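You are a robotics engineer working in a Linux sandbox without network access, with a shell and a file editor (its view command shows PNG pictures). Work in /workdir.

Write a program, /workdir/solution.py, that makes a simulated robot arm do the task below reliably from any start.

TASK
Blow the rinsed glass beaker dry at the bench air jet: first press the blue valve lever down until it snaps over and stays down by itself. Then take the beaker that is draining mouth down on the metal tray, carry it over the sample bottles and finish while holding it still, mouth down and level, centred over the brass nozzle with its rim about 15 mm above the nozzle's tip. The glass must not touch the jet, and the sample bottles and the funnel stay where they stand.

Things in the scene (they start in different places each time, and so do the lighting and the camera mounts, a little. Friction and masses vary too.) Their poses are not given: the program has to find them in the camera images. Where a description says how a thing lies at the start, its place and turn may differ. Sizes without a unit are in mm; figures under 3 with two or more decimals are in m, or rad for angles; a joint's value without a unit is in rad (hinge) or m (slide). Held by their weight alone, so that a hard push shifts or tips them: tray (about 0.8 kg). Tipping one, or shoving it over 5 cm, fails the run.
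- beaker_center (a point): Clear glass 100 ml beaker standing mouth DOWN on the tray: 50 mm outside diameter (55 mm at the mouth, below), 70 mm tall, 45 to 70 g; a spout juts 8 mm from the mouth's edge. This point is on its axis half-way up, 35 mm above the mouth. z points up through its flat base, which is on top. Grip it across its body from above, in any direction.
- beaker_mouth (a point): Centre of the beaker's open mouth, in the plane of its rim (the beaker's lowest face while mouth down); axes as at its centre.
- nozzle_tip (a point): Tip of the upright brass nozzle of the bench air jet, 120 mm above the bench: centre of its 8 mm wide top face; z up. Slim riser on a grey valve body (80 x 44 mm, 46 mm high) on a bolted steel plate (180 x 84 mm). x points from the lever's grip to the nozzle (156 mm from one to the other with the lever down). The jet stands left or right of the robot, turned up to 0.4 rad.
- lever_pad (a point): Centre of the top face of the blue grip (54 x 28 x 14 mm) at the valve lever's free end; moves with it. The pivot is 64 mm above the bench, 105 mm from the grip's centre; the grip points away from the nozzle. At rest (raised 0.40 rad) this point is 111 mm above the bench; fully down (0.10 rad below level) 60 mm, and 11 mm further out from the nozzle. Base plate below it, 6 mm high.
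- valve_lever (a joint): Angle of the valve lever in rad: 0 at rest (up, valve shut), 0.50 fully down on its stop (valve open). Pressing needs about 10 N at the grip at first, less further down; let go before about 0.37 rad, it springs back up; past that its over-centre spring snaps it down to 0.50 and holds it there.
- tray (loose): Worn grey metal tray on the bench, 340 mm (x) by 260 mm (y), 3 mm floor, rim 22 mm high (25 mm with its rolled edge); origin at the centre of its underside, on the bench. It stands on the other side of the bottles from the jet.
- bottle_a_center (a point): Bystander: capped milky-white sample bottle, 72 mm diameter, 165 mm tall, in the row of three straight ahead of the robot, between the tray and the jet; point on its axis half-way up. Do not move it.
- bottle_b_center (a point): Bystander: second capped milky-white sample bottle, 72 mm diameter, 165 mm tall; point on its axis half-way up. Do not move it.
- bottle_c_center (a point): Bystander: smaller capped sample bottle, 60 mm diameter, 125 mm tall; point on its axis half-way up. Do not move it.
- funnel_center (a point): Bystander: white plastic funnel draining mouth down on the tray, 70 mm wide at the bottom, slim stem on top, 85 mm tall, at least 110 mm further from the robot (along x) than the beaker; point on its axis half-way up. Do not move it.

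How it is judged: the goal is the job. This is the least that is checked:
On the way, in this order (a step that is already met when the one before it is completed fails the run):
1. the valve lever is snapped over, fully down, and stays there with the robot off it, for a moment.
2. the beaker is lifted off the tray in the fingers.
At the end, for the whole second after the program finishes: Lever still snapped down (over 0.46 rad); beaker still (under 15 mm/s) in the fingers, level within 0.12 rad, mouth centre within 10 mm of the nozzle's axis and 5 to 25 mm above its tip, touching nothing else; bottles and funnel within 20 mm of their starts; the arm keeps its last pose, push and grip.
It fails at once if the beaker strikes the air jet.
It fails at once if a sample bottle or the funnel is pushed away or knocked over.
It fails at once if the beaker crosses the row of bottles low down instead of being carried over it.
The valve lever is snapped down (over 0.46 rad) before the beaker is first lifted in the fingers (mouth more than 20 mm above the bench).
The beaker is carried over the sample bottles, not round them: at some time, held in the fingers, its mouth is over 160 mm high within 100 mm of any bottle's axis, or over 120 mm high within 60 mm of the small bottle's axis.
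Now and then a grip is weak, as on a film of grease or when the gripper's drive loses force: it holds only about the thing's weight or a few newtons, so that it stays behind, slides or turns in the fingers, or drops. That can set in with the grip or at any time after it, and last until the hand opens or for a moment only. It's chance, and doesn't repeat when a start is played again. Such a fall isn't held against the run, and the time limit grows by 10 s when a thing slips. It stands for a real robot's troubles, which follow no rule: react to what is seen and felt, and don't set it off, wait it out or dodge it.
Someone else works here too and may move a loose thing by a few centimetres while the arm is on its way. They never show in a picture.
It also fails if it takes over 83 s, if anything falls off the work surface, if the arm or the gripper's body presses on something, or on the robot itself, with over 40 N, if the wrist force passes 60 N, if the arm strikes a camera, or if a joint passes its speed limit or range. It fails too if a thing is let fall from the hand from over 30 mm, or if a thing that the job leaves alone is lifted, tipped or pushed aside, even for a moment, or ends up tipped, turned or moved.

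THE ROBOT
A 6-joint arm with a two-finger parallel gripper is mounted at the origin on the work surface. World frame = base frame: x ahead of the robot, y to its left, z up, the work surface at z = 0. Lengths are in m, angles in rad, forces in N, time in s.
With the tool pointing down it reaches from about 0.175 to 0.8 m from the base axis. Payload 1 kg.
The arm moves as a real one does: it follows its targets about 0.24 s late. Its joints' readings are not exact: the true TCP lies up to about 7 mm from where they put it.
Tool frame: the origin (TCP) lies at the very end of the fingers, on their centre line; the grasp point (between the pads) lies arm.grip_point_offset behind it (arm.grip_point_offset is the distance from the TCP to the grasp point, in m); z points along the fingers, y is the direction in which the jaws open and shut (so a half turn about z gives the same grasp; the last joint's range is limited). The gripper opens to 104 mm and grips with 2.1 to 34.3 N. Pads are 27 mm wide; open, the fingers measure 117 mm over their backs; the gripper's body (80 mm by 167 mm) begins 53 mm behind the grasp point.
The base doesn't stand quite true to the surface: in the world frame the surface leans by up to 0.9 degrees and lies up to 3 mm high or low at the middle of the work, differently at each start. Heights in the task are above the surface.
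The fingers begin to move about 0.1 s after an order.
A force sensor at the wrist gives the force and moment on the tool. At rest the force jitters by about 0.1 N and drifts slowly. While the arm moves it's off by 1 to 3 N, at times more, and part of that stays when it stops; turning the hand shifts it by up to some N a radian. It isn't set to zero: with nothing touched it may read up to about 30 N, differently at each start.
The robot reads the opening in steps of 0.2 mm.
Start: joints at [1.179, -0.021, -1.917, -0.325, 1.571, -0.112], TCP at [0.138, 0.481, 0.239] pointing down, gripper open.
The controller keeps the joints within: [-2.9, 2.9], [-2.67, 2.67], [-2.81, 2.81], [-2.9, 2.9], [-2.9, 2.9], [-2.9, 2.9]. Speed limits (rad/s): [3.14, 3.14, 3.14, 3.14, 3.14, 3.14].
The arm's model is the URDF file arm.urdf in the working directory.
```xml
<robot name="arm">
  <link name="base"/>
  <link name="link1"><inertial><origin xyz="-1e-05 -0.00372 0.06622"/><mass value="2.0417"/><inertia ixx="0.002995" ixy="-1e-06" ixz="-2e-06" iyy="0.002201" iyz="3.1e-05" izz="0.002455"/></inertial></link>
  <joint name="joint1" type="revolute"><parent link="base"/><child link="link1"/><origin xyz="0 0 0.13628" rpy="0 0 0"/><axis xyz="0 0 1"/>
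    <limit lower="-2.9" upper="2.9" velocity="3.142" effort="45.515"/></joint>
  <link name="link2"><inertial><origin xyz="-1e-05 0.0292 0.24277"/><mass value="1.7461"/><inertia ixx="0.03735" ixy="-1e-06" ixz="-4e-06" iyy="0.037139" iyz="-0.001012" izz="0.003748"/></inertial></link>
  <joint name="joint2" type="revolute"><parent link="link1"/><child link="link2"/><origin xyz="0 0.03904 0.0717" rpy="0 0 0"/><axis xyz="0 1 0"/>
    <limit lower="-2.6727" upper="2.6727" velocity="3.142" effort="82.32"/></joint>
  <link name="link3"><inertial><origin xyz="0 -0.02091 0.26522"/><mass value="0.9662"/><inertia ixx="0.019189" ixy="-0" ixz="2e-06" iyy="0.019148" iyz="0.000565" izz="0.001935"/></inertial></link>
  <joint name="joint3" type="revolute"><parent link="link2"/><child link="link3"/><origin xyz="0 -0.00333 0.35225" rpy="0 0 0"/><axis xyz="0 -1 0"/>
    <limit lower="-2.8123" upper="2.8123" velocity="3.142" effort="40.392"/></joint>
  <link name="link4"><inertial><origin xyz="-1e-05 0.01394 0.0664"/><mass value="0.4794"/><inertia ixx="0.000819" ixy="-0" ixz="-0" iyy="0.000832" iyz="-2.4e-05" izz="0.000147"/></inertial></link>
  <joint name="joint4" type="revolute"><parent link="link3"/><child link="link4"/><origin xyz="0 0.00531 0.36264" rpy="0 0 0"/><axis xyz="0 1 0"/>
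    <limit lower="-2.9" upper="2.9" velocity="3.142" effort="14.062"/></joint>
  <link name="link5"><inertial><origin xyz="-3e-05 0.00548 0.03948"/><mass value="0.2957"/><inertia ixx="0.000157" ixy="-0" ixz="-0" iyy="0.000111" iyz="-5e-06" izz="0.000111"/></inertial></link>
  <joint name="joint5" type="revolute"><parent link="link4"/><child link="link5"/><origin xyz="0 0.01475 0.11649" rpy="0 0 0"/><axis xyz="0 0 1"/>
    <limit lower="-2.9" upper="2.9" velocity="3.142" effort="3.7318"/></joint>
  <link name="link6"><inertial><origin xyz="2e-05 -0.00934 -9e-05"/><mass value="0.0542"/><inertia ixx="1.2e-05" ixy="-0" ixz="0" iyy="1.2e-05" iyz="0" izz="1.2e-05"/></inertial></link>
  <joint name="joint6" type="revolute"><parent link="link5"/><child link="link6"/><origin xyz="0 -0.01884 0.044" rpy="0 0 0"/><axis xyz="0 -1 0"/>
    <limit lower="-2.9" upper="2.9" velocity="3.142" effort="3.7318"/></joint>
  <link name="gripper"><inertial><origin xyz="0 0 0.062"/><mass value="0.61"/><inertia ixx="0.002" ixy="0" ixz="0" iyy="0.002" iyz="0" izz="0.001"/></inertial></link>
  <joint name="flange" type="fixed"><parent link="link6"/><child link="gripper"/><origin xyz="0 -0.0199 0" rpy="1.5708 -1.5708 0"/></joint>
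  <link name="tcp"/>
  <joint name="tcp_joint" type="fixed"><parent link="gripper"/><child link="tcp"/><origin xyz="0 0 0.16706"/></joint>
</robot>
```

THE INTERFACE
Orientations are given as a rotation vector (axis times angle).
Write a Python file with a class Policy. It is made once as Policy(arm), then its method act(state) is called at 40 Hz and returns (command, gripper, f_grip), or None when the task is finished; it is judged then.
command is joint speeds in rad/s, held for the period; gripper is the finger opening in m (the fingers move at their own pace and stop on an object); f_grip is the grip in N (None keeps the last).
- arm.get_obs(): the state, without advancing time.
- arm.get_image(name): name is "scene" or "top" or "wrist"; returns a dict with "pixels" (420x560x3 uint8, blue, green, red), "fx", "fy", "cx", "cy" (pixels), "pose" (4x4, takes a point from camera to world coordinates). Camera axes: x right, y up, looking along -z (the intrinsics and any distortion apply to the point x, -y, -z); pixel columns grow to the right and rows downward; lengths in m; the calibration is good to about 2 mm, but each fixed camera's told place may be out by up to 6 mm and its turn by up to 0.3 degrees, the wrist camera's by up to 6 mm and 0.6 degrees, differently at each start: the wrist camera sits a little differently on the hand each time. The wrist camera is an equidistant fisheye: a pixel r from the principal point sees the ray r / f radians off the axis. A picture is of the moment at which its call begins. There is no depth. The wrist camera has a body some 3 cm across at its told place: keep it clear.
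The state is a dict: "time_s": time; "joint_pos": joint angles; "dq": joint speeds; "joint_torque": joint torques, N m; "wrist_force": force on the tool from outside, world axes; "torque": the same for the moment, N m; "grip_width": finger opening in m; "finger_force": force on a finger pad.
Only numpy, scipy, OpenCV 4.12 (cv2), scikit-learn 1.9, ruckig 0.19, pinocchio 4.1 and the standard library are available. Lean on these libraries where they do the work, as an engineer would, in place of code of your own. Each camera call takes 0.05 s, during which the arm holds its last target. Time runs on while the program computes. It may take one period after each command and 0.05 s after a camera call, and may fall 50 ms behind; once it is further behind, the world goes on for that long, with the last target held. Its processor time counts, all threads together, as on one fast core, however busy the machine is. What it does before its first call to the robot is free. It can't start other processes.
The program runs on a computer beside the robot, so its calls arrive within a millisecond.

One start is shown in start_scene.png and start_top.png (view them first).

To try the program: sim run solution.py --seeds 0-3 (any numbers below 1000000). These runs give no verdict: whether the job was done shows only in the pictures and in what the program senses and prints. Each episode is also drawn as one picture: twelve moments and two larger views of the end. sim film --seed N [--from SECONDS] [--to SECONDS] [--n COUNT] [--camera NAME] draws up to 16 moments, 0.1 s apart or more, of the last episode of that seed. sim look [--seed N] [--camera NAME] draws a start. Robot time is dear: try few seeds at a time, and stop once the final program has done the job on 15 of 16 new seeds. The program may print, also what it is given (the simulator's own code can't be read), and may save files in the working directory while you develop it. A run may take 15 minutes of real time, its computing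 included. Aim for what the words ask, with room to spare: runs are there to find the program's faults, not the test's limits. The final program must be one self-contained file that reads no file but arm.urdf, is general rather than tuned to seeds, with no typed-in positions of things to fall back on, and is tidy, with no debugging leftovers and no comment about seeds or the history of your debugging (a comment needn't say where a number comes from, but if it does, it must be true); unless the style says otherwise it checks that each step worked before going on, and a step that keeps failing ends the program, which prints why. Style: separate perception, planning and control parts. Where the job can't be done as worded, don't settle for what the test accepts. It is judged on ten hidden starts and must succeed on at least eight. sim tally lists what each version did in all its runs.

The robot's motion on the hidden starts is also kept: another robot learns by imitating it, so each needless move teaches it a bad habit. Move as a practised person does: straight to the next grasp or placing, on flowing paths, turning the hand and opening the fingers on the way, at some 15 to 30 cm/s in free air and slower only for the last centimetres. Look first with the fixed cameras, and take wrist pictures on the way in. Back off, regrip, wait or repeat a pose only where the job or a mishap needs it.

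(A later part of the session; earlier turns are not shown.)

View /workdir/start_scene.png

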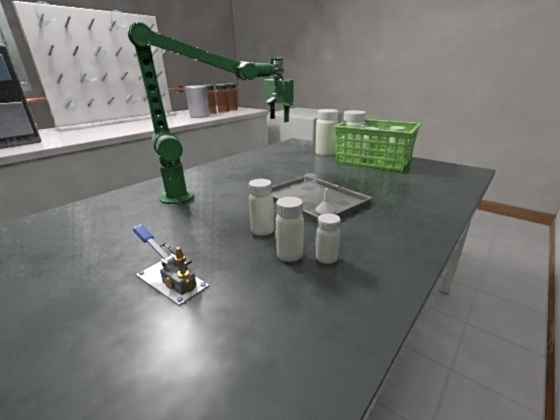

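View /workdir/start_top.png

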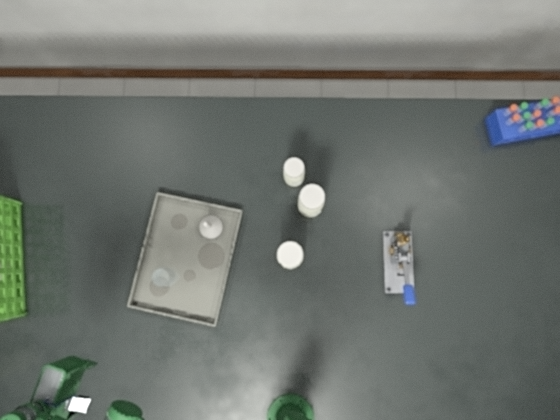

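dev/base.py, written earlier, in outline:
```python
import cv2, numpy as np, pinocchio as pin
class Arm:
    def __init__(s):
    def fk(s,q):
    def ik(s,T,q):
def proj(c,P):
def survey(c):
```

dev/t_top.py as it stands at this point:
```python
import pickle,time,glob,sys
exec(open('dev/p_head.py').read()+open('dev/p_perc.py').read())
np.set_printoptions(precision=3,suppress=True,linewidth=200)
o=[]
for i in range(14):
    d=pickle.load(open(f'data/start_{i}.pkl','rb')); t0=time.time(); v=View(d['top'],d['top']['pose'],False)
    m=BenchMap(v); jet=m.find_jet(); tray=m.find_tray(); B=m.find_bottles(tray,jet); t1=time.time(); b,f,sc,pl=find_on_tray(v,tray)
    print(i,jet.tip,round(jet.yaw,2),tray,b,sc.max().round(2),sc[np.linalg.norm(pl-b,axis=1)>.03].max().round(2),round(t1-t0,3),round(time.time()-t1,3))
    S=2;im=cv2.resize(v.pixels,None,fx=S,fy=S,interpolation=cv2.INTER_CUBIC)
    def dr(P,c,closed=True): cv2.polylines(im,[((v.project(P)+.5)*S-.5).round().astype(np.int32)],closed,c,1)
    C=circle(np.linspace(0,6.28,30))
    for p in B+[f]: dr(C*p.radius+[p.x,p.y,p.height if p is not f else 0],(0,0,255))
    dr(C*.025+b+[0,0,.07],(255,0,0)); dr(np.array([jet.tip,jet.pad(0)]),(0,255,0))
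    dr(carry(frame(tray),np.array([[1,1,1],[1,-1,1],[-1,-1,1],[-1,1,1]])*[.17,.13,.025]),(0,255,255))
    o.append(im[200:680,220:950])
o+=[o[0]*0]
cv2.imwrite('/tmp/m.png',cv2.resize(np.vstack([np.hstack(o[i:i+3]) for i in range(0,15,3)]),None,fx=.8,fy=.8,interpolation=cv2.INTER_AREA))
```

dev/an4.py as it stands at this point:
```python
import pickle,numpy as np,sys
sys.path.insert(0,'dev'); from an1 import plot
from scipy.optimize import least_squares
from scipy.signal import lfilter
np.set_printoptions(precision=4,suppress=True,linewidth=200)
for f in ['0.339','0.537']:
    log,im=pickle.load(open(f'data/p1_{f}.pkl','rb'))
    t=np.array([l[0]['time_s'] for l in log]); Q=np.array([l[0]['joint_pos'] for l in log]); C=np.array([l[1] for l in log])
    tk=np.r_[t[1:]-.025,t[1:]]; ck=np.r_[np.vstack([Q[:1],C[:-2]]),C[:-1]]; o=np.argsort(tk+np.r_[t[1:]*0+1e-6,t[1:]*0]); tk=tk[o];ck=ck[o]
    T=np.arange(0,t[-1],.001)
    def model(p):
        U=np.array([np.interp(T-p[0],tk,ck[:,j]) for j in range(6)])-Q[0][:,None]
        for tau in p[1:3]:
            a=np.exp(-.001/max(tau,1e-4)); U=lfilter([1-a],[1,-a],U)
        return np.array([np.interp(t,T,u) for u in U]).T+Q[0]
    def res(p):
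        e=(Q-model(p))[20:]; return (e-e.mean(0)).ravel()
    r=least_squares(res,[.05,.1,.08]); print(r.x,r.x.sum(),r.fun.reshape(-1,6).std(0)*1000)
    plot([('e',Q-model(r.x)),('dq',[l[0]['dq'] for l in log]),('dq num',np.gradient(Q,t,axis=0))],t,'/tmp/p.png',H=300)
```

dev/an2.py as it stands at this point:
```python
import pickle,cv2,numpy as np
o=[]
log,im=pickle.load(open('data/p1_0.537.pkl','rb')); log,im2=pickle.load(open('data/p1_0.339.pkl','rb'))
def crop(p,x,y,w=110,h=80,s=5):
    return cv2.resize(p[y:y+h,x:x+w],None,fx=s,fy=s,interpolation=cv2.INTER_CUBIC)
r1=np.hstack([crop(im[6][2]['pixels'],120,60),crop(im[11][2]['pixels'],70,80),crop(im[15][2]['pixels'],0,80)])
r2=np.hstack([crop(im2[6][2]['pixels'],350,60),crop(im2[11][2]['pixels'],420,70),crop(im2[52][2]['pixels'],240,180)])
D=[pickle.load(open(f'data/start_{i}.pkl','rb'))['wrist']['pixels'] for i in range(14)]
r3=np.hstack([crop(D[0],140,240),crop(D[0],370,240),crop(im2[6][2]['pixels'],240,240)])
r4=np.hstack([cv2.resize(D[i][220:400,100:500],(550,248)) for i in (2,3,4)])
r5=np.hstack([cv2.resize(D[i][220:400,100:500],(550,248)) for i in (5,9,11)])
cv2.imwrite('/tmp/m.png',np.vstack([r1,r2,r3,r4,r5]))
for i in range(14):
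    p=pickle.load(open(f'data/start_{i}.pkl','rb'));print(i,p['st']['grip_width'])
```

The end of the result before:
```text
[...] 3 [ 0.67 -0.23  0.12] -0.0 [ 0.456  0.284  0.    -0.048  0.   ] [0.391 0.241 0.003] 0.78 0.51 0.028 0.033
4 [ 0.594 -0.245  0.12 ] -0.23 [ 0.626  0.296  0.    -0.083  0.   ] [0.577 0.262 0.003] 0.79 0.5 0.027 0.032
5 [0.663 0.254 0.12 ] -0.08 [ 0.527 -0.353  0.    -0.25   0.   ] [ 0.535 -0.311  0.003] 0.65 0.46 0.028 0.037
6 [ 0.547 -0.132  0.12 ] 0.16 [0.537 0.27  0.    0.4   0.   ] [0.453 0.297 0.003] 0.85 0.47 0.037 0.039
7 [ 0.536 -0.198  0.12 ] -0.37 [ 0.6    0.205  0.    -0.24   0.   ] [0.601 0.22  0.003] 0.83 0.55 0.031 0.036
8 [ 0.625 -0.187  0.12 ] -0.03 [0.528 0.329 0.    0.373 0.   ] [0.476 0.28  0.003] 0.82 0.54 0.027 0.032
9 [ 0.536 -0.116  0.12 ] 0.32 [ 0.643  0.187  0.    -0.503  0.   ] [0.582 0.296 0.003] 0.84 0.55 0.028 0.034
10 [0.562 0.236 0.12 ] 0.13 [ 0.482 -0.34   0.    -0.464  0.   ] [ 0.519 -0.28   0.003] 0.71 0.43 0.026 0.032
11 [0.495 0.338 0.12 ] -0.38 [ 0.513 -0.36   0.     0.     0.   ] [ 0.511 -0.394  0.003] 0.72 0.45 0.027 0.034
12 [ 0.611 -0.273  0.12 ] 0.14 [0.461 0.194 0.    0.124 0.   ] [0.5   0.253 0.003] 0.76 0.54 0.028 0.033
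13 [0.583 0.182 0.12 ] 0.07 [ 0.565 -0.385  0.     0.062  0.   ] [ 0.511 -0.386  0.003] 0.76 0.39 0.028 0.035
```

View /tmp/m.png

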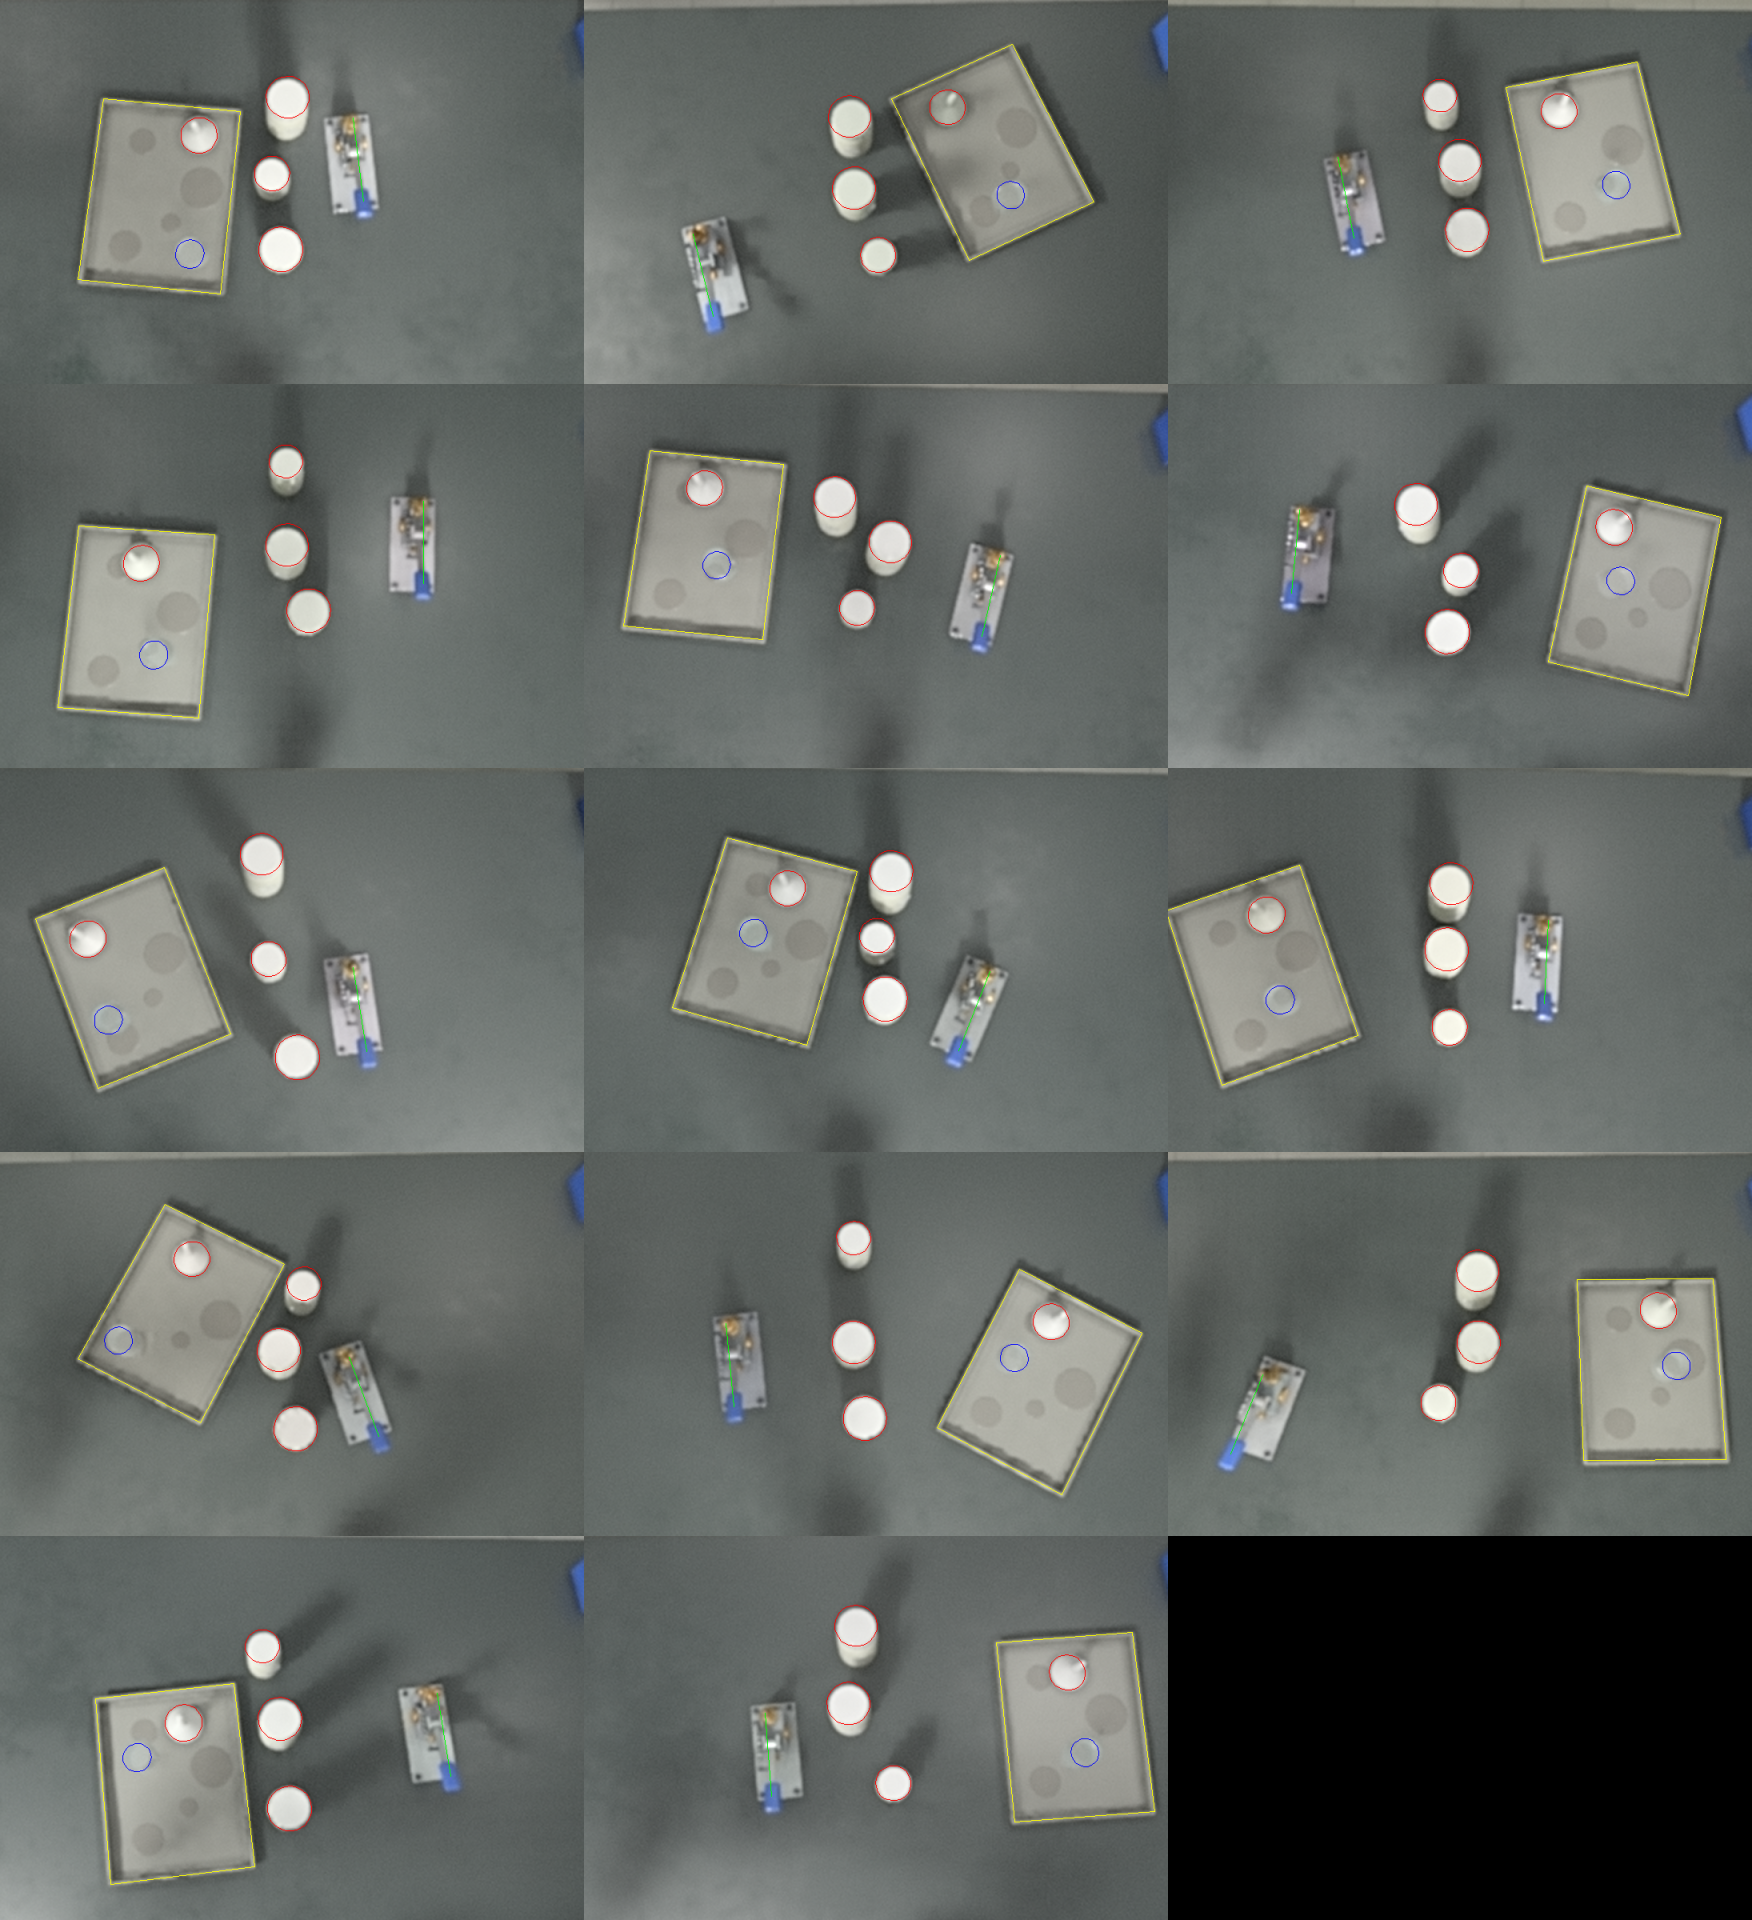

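```bash
cd /workdir; cat > dev/t_w.py <<'E'
import pickle,time,glob,sys
exec(open('dev/p_head.py').read()+open('dev/p_perc.py').read())
sys.path.insert(0,'dev'); from base import Arm
A=Arm(); FL=np.diag([1,-1,-1,1.])
np.set_printoptions(precision=1,suppress=True,linewidth=200)
o=[]
def draw(v,T):
    S=3;im=cv2.resize(v.pixels,None,fx=S,fy=S,interpolation=cv2.INTER_CUBIC)
    g=cv2.resize(v.glass,None,fx=S,fy=S); g=cv2.cvtColor(np.clip(128+(g-np.median(g[700:1000,850:950]))*1200,0,255).astype(np.uint8),cv2.COLOR_GRAY2BGR)
    for p in v.project(carry(T,Outline.seen_from(v,T).points)): cv2.circle(g,tuple(((p+.5)*S-.5).round().astype(int).tolist()),1,(0,0,255),-1)
    return g[570:1170,720:1150]
for s,f in enumerate(['0.537','0.339']):
    d=pickle.load(open(f'data/start_{s}.pkl','rb')); H=A.fk(d['st']['joint_pos'])@FL
    sh=wrist_mount_shift(View(d['wrist'],d['wrist']['pose'],True),H,d['st']['grip_width']); print('shift',sh*1000)
    v=View(d['top'],d['top']['pose'],False); m=BenchMap(v); jet=m.find_jet(); tray=m.find_tray(); b=find_on_tray(v,tray)[0]
    log,im=pickle.load(open(f'data/p1_{f}.pkl','rb'))
    for i,(tag,st,c) in enumerate(im[:-1]):
        if i==0: continue
        t0=time.time()
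        H=A.fk(st['joint_pos'])@FL; P=c['pose'].copy(); P[:3,3]+=H[:3,:3]@sh; v=View(c,P,True)
        if i<11: jet.observe_raised(v); r=(jet.tip*1000,round(jet.yaw,3),len(jet.tip_sightings),len(jet.grip_sightings),jet.lever_is_down(v))
        elif i<17: continue
        elif i<23: r=jet.lever_is_down(v)
        elif i<40:
            bb,sup=see_standing_beaker(v,b,.045); r=(bb*1000,round(sup,2))
            if sup>.6:b=bb
            if i in(29,35): o.append(draw(v,frame([*bb,0,0])))
            held=np.r_[carry(np.linalg.inv(H),b),0]
        if i>=39:
            pl=lambda p:H@frame([*p[:3],0,p[3]])
            p,sup=fit_beaker(v,pl,held,held,np.array([.004,.002,.005,.06]))
            r=(p*1000,round(sup,2),jet.observe_tip(v) if i>43 else '',jet.tip*1000)
            if i in(39,42,45,52): o.append(draw(v,pl(p)))
        print(i,tag,round(H[2,3],3),r,round(time.time()-t0,3))
cv2.imwrite('/tmp/m.png',np.vstack([np.hstack(o[i:i+4]) for i in range(0,12,4)]))
E
OMP_NUM_THREADS=1 python dev/t_w.py | sed 's/np.float64//g;s/array//g'
```

View /tmp/m.png

```text
shift [ 2.9  1.7 -1.5]
1 tolever 0.239 (([ 682.1, -132.9,  120. ]), (0.106), 0, 0, np.False_) 0.008
2 tolever 0.238 (([ 682.1, -132.9,  120. ]), (0.106), 0, 0, np.False_) 0.005
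3 tolever 0.237 (([ 682.1, -132.9,  120. ]), (0.106), 0, 0, np.False_) 0.005
4 tolever 0.234 (([ 678.1, -127.8,  118.9]), (0.078), 0, 1, np.False_) 0.012
5 tolever 0.233 (([ 678.3, -129.9,  115.4]), (0.089), 0, 2, np.False_) 0.012
6 tolever 0.232 (([ 678.3, -129. ,  116.3]), (0.096), 1, 3, np.False_) 0.024
7 lever 0.231 (([ 678.4, -129.2,  116.7]), (0.096), 2, 4, np.False_) 0.018
8 lever 0.214 (([ 678.4, -129.3,  117.1]), (0.097), 3, 5, np.False_) 0.02
9 lever 0.171 (([ 678.4, -129.4,  117.1]), (0.096), 4, 5, np.False_) 0.016
10 lever 0.136 (([ 678.5, -129.6,  116.8]), (0.095), 5, 5, np.False_) 0.015
17 up 0.069 True 0.005
18 up 0.085 True 0.006
19 up 0.131 True 0.006
20 up 0.187 True 0.006
21 up 0.223 True 0.006
22 tobeaker 0.233 True 0.006
23 tobeaker 0.232 (([454.9, 138.3,   3. ]), 0.0) 0.011
24 tobeaker 0.232 (([444.8, 160.5,   2. ]), (0.59)) 0.018
25 tobeaker 0.232 (([444.4, 156.8,  -4.2]), (0.59)) 0.017
26 tobeaker 0.231 (([441. , 154.9, -13. ]), (0.64)) 0.021
27 down 0.231 (([439.9, 154.5, -15.6]), (0.53)) 0.017
28 down 0.219 (([439.7, 154.1, -16.1]), (0.59)) 0.017
29 down 0.181 (([439.4, 153.5, -14.9]), (0.53)) 0.042
30 down 0.136 (([439.6, 152.8, -12. ]), (0.53)) 0.017
31 down 0.108 (([443.8, 154.1,  -4.8]), (0.5)) 0.021
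32 above 0.102 (([439., 152., -11.]), (0.43)) 0.019
33 down2 0.101 (([439. , 152.2, -10.8]), (0.45)) 0.016
34 down2 0.095 (([442.7, 153.7,  -5.8]), (0.43)) 0.017
35 down2 0.076 (([437.9, 151.2, -11.3]), (0.4)) 0.038
36 down2 0.054 (([440.8, 152.9,  -5.3]), (0.31)) 0.019
37 down2 0.04 (([442.8, 154.2,  -8.3]), (0.22)) 0.015
38 open 0.037 (([449.1, 156.4, -19.2]), (0.22)) 0.016
39 closed 0.037 (([-25.1,  -5.5, -47.7,  10.4]), (0.28), '', ([ 678.5, -129.6,  116.8])) 0.06
40 lift 0.041 (([-25.8,  -5.8, -51.4,   2.6]), (0.3), '', ([ 678.5, -129.6,  116.8])) 0.016
41 lift 0.107 (([-22.9,  -6.7, -50.9, -19.2]), (0.16), '', ([ 678.5, -129.6,  116.8])) 0.013
42 lift 0.202 (([-21. ,  -6.9, -47.7,  -9.6]), (0.12), '', ([ 678.5, -129.6,  116.8])) 0.032
43 carry 0.242 (([-25.8,  -6.5, -50.9, -28.4]), (0.29), '', ([ 678.5, -129.6,  116.8])) 0.013
44 carry 0.242 (([-24.5,  -5.3, -50.3,  -1.8]), (0.34), False, ([ 678.5, -129.6,  116.8])) 0.017
45 carry 0.242 (([-24. ,  -5.1, -48.4,   0.8]), (0.38), True, ([ 679.3, -127.8,  116.8])) 0.037
46 carry 0.242 (([-20.6,  -6.6, -48.7, -14.3]), (0.22), True, ([ 679.1, -129.8,  116.8])) 0.018
47 carry 0.242 (([-20.5,  -7.9, -50.3, -31.4]), (0.29), True, ([ 678.5, -130.4,  116.8])) 0.021
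48 final 0.241 (([-20.8,  -6.8, -48.7, -25.5]), (0.22), True, ([ 678.7, -130.4,  116.8])) 0.019
49 final 0.232 (([-26. ,  -7.3, -49.5,  49.2]), (0.32), True, ([ 678.7, -130.4,  116.8])) 0.024
50 final 0.207 (([-22.6,  -6.3, -47. ,  42.6]), (0.26), True, ([ 678.9, -130.8,  116.8])) 0.02
51 final 0.187 (([-22.2,  -6.4, -47.4,  29. ]), (0.26), True, ([ 678.9, -130.8,  116.8])) 0.016
52 end 0.182 (([-21.9,  -6.6, -48. ,  11.9]), (0.21), True, ([ 678.9, -131.2,  116.8])) 0.036
shift [ 2.  -4.1 -1.4]
1 tolever 0.238 (([485.4, 302.9, 120.7]), (0.244), 0, 1, np.False_) 0.01
2 tolever 0.238 (([485.4, 302.9, 120.7]), (0.245), 0, 2, np.False_) 0.008
3 tolever 0.237 (([485.4, 302.4, 120.4]), (0.247), 0, 3, np.False_) 0.009
4 tolever 0.235 (([485.6, 301.7, 119.7]), (0.251), 0, 4, np.False_) 0.017
5 tolever 0.233 (([484.1, 305.1, 117.7]), (0.286), 1, 5, np.False_) 0.026
6 tolever 0.233 (([483.8, 304.9, 117.6]), (0.286), 2, 6, np.False_) 0.018
7 lever 0.232 (([483.6, 304.8, 117.6]), (0.286), 3, 7, np.False_) 0.019
8 lever 0.214 (([483.5, 304.7, 117.5]), (0.286), 4, 8, np.False_) 0.021
9 lever 0.172 (([483.5, 304.7, 117.4]), (0.286), 5, 8, np.False_) 0.015
10 lever 0.137 (([483.5, 304.7, 117.1]), (0.287), 6, 8, np.False_) 0.015
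17 up 0.07 True 0.004
18 up 0.086 True 0.004
19 up 0.132 True 0.004
20 up 0.188 True 0.004
21 up 0.224 True 0.004
22 tobeaker 0.234 True 0.004
23 tobeaker 0.233 (([ 553. , -241.2,    3. ]), 0.0) 0.009
24 tobeaker 0.233 (([ 554.8, -272.7,  -14.4]), (0.72)) 0.016
25 tobeaker 0.234 (([ 552. , -266.7,  -12.9]), (0.62)) 0.013
26 tobeaker 0.233 (([ 549.4, -264.3,  -14.4]), (0.55)) 0.015
27 down 0.232 (([ 549.4, -264.4,  -13.5]), (0.62)) 0.015
28 down 0.22 (([ 549.9, -264.3,  -12. ]), (0.55)) 0.015
29 down 0.183 (([ 549.7, -264.5,  -12. ]), (0.52)) 0.043
30 down 0.137 (([ 549.1, -264.7,  -11.8]), (0.47)) 0.018
31 down 0.109 (([ 549.7, -265. ,  -10.1]), (0.45)) 0.017
32 above 0.103 (([ 549.8, -265. ,   -9.6]), (0.5)) 0.017
33 down2 0.102 (([ 550.3, -265.1,   -8.7]), (0.5)) 0.019
34 down2 0.096 (([ 549.3, -265. ,  -10.2]), (0.48)) 0.017
35 down2 0.077 (([ 549.5, -265.2,   -9.1]), (0.47)) 0.04
36 down2 0.055 (([ 550.1, -265.4,   -7.7]), (0.48)) 0.019
37 down2 0.041 (([ 549.8, -265.4,   -7.6]), (0.48)) 0.019
38 open 0.037 (([ 549.8, -265.5,   -7.5]), (0.5)) 0.017
39 closed 0.037 (([ -6.3,  16.9, -50.6,  -1.5]), 0.0, '', ([483.5, 304.7, 117.1])) 0.042
40 lift 0.041 (([ -6. ,  16.2, -50.7,   0. ]), 0.0, '', ([483.5, 304.7, 117.1])) 0.004
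41 lift 0.108 (([ -6. ,  16.2, -50.7,   0. ]), 0.0, '', ([483.5, 304.7, 117.1])) 0.003
42 lift 0.204 (([ -7. ,  16.9, -53.2, -23.8]), (0.17), '', ([483.5, 304.7, 117.1])) 0.032
43 carry 0.244 (([ -9.7,  15.8, -56.2,   8.6]), (0.24), '', ([483.5, 304.7, 117.1])) 0.016
44 carry 0.243 (([ -5.7,  17.4, -50.5, -12.2]), 0.0, False, ([483.5, 304.7, 117.1])) 0.009
45 carry 0.243 (([ -6.8,  16.3, -50. ,   9.9]), 0.0, False, ([483.5, 304.7, 117.1])) 0.029
46 carry 0.243 (([ -6.7,  16.6, -50.8,   2.8]), (0.21), True, ([485.1, 302.5, 117.1])) 0.018
47 carry 0.243 (([ -5.5,  15. , -47.4,  26. ]), (0.17), True, ([486.3, 302.5, 117.1])) 0.019
48 final 0.242 (([ -5.3,  15.7, -49.6,  -4.8]), 0.0, False, ([486.3, 302.5, 117.1])) 0.013
49 final 0.233 (([ -6.7,  14.6, -52.3,   2.4]), 0.0, True, ([486.5, 302.9, 117.1])) 0.014
50 final 0.208 (([ -4.5,  15.5, -47.7,  -3.9]), (0.2), True, ([486.7, 302.9, 117.1])) 0.019
51 final 0.188 (([ -5.5,  14.5, -50.2,  -2.8]), 0.0, True, ([486.9, 302.5, 117.1])) 0.012
52 end 0.183 (([ -7.4,  13.5, -53.6,   3.7]), 0.0, True, ([486.9, 302.7, 117.1])) 0.034
```

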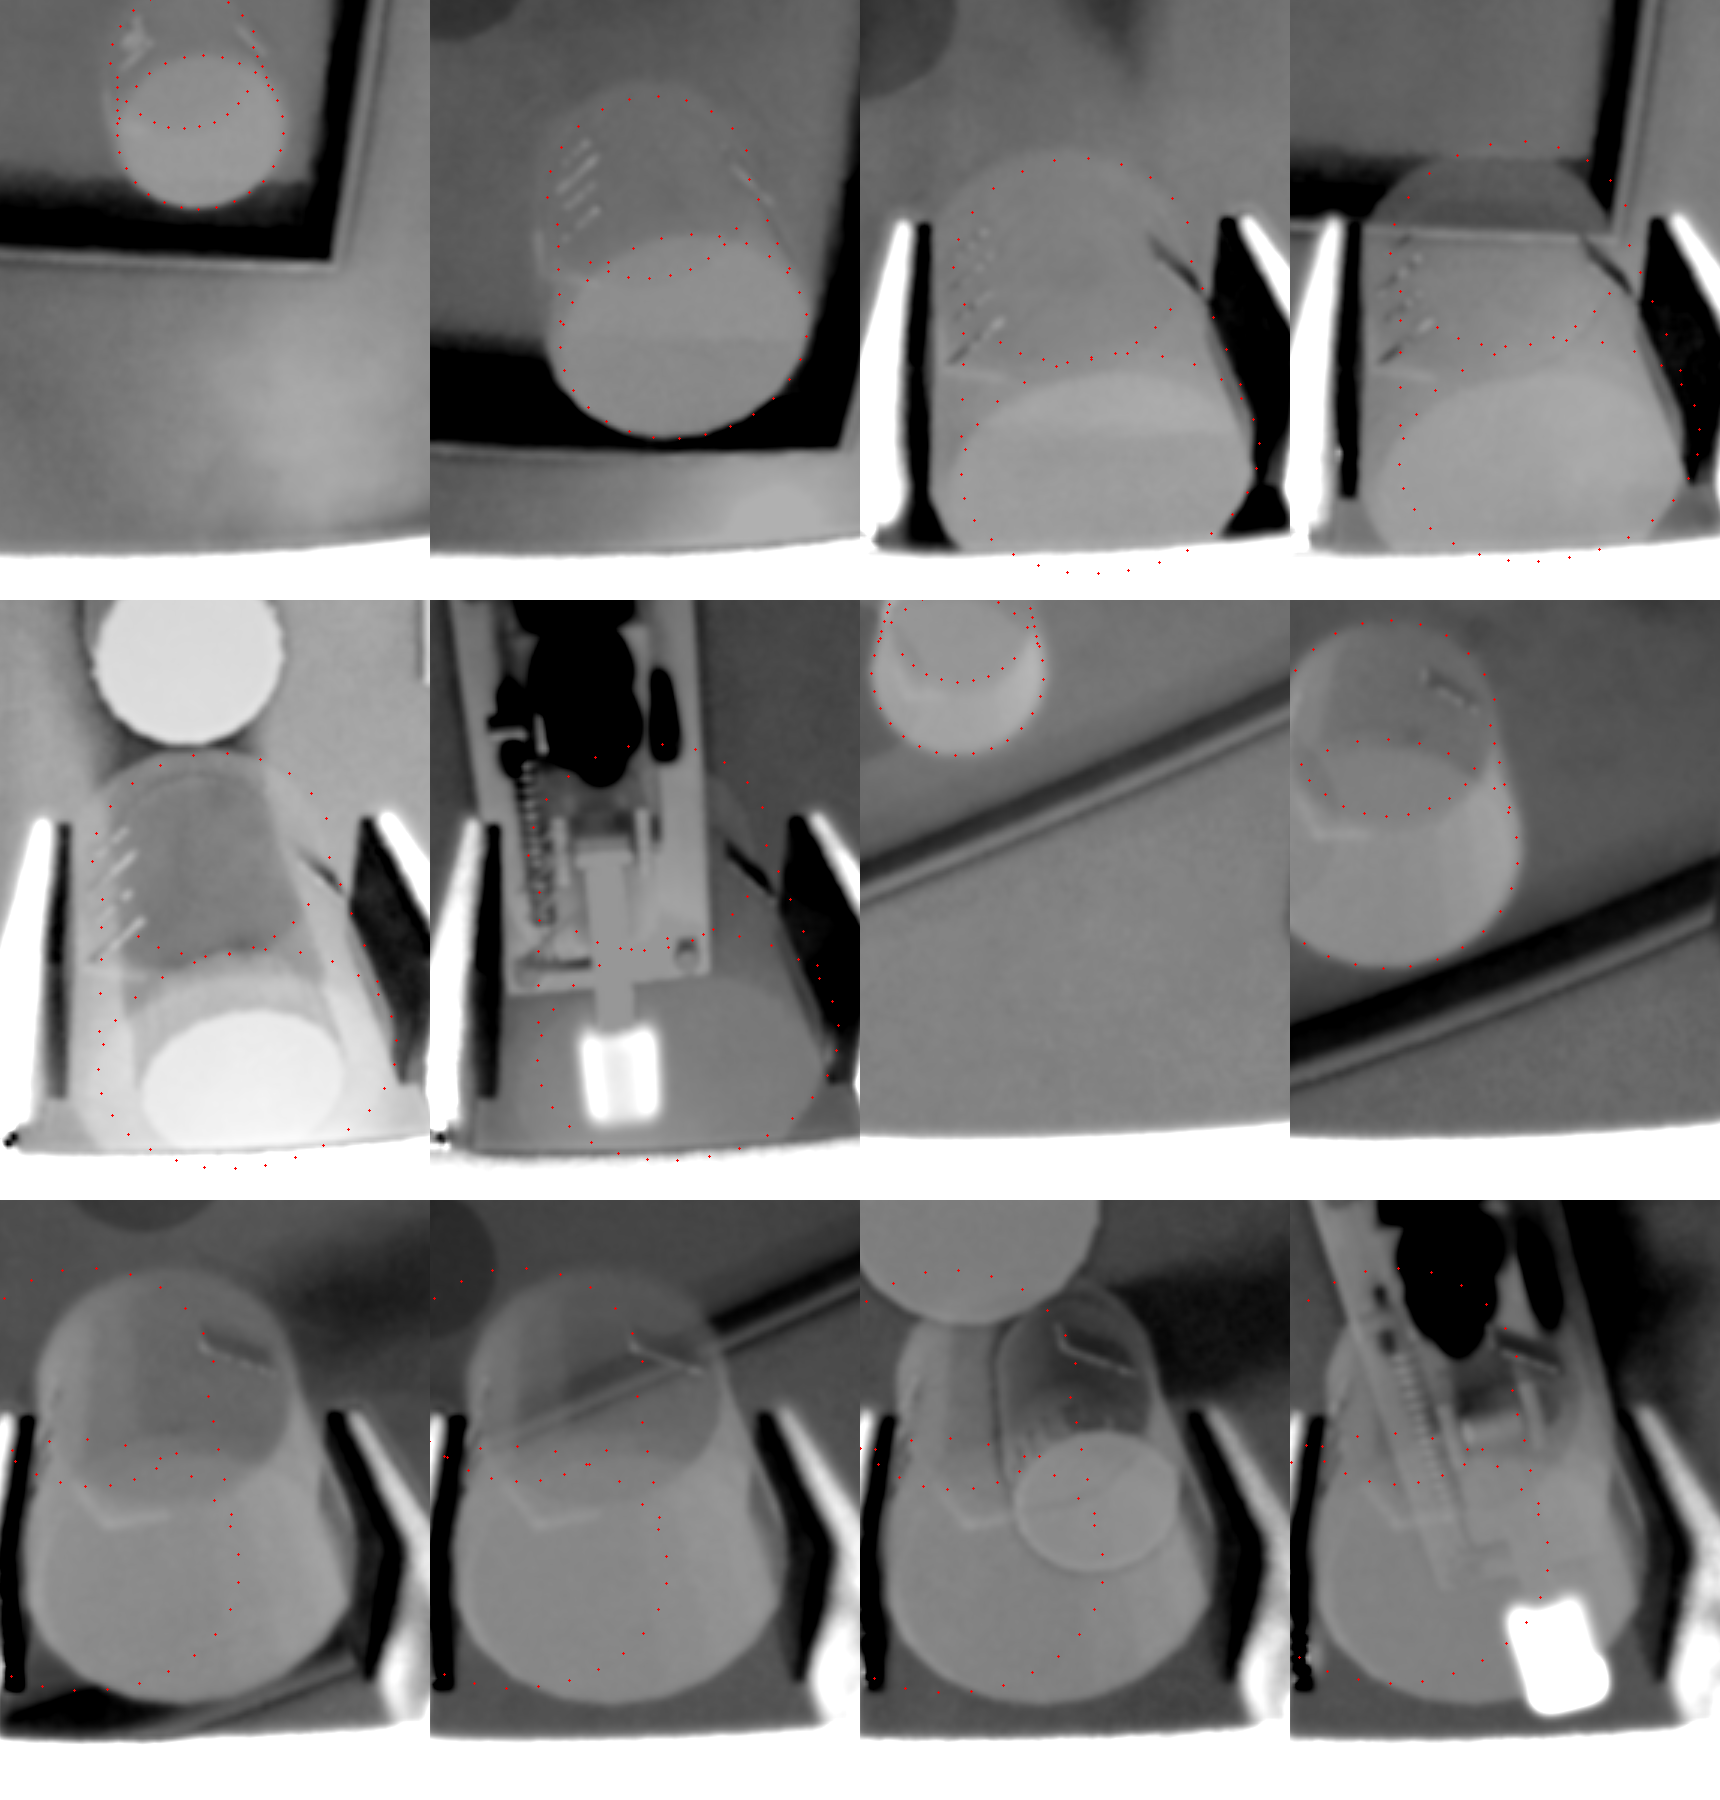

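```bash
cd /workdir; cat > dev/t_r.py <<'E'
import pickle,time,glob,sys
exec(open('dev/p_head.py').read()+open('dev/p_perc.py').read())
sys.path.insert(0,'dev'); from base import Arm
A=Arm(); FL=np.diag([1,-1,-1,1.])
np.set_printoptions(precision=1,suppress=True,linewidth=200)
from scipy.optimize import minimize
o=[]
for s,f,b in ((0,'0.537',[.448,.156,0]),(1,'0.339',[.553,-.265,0])):
    d=pickle.load(open(f'data/start_{s}.pkl','rb')); H=A.fk(d['st']['joint_pos'])@FL
    sh=wrist_mount_shift(View(d['wrist'],d['wrist']['pose'],True),H,d['st']['grip_width'])
    log,im=pickle.load(open(f'data/p1_{f}.pkl','rb')); V=[]
    for i in (24,25,26,28,29,30,32,35,36,38):
        tag,st,c=im[i];H=A.fk(st['joint_pos'])@FL; P=c['pose'].copy(); P[:3,3]+=H[:3,:3]@sh; V.append(View(c,P,True))
    def groups(v,p):
        e=v.eye-p[:3]/1000; tw=np.arctan2(e[1],e[0]); h=np.arccos(min(.025/np.hypot(*e[:2]),1)); up=np.array([0,0,1.])
        g=[(circle(tw+np.linspace(-1,1,15)),p[3],.07,1),(circle(tw+np.pi+np.linspace(-1.4,1.4,21)),p[4],.07,1),(circle(tw+np.linspace(-h,h,21)),p[5],0,1),(circle(tw+np.pi+np.linspace(-.9,.9,15)),p[6],0,-1),(circle(tw+np.repeat([-h,h],8)),p[7],np.tile(np.linspace(.015,.06,8),2)[:,None],1)]
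        return [(p[:3]/1000+c*r/1000+z*up,c*sg) for c,r,z,sg in g]
    def sc(p,band,per=False):
        t=np.zeros(5)
        for v in V:
            for k,(P,n) in enumerate(groups(v,p)):
                t[k]+=np.tanh((v.sample(v.glass,(P-band*n)[None])-v.sample(v.glass,(P+band*n)[None]))/.04).mean()
        return t if per else -t.sum()
    p=np.r_[np.array(b)*1000,23,24,26,24,25]
    for band in(.003,.0015,.0008):
        p=minimize(sc,p,args=(band,),method='Nelder-Mead',options=dict(initial_simplex=np.vstack([p,p+np.eye(8)*band*700]),maxfev=700)).x; print(p,sc(p,band,True))
    r=[]
    for v in (V[3],V[6],V[9]):
        S=5; c=v.project(p[:3]/1000+[0,0,.04]).astype(int); x0,y0=c-[58,70]
        g=cv2.resize(v.glass[y0:y0+150,x0:x0+116],None,fx=S,fy=S); g=cv2.cvtColor(np.clip(128+(g-np.median(g))*2000,0,255).astype(np.uint8),cv2.COLOR_GRAY2BGR)
        for P,n in groups(v,p):
            for q in v.project(P): cv2.circle(g,tuple(((q-[x0,y0]+.5)*S-.5).round().astype(int).tolist()),1,(0,0,255),-1)
        r.append(g)
    o.append(np.hstack(r))
cv2.imwrite('/tmp/m.png',np.vstack(o))
E
OMP_NUM_THREADS=1 python dev/t_r.py
```

View /tmp/m.png

```text
[448.1 155.4   4.1  23.3  23.4  25.4  27.8  24.9] [4.4 7.3 2.4 1.7 3.7]
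[448.2 155.8   4.4  22.7  23.4  25.8  29.5  25.2] [2.9 6.4 1.6 1.  2.3]
[448.7 155.6   4.2  21.9  23.9  25.7  29.9  24.6] [1.7 5.2 1.  0.6 1.4]
[ 550.4 -264.5   -1.3   27.1   21.7   28.3   26.2   26.5] [3.4 8.  5.  3.2 7.3]
[ 550.9 -264.8   -2.4   27.3   22.4   27.6   27.2   26.1] [1.9 6.5 3.7 2.  5.8]
[ 551.1 -264.9   -3.    27.5   22.8   27.3   27.6   26. ] [1.2 4.6 2.3 1.1 4. ]
```

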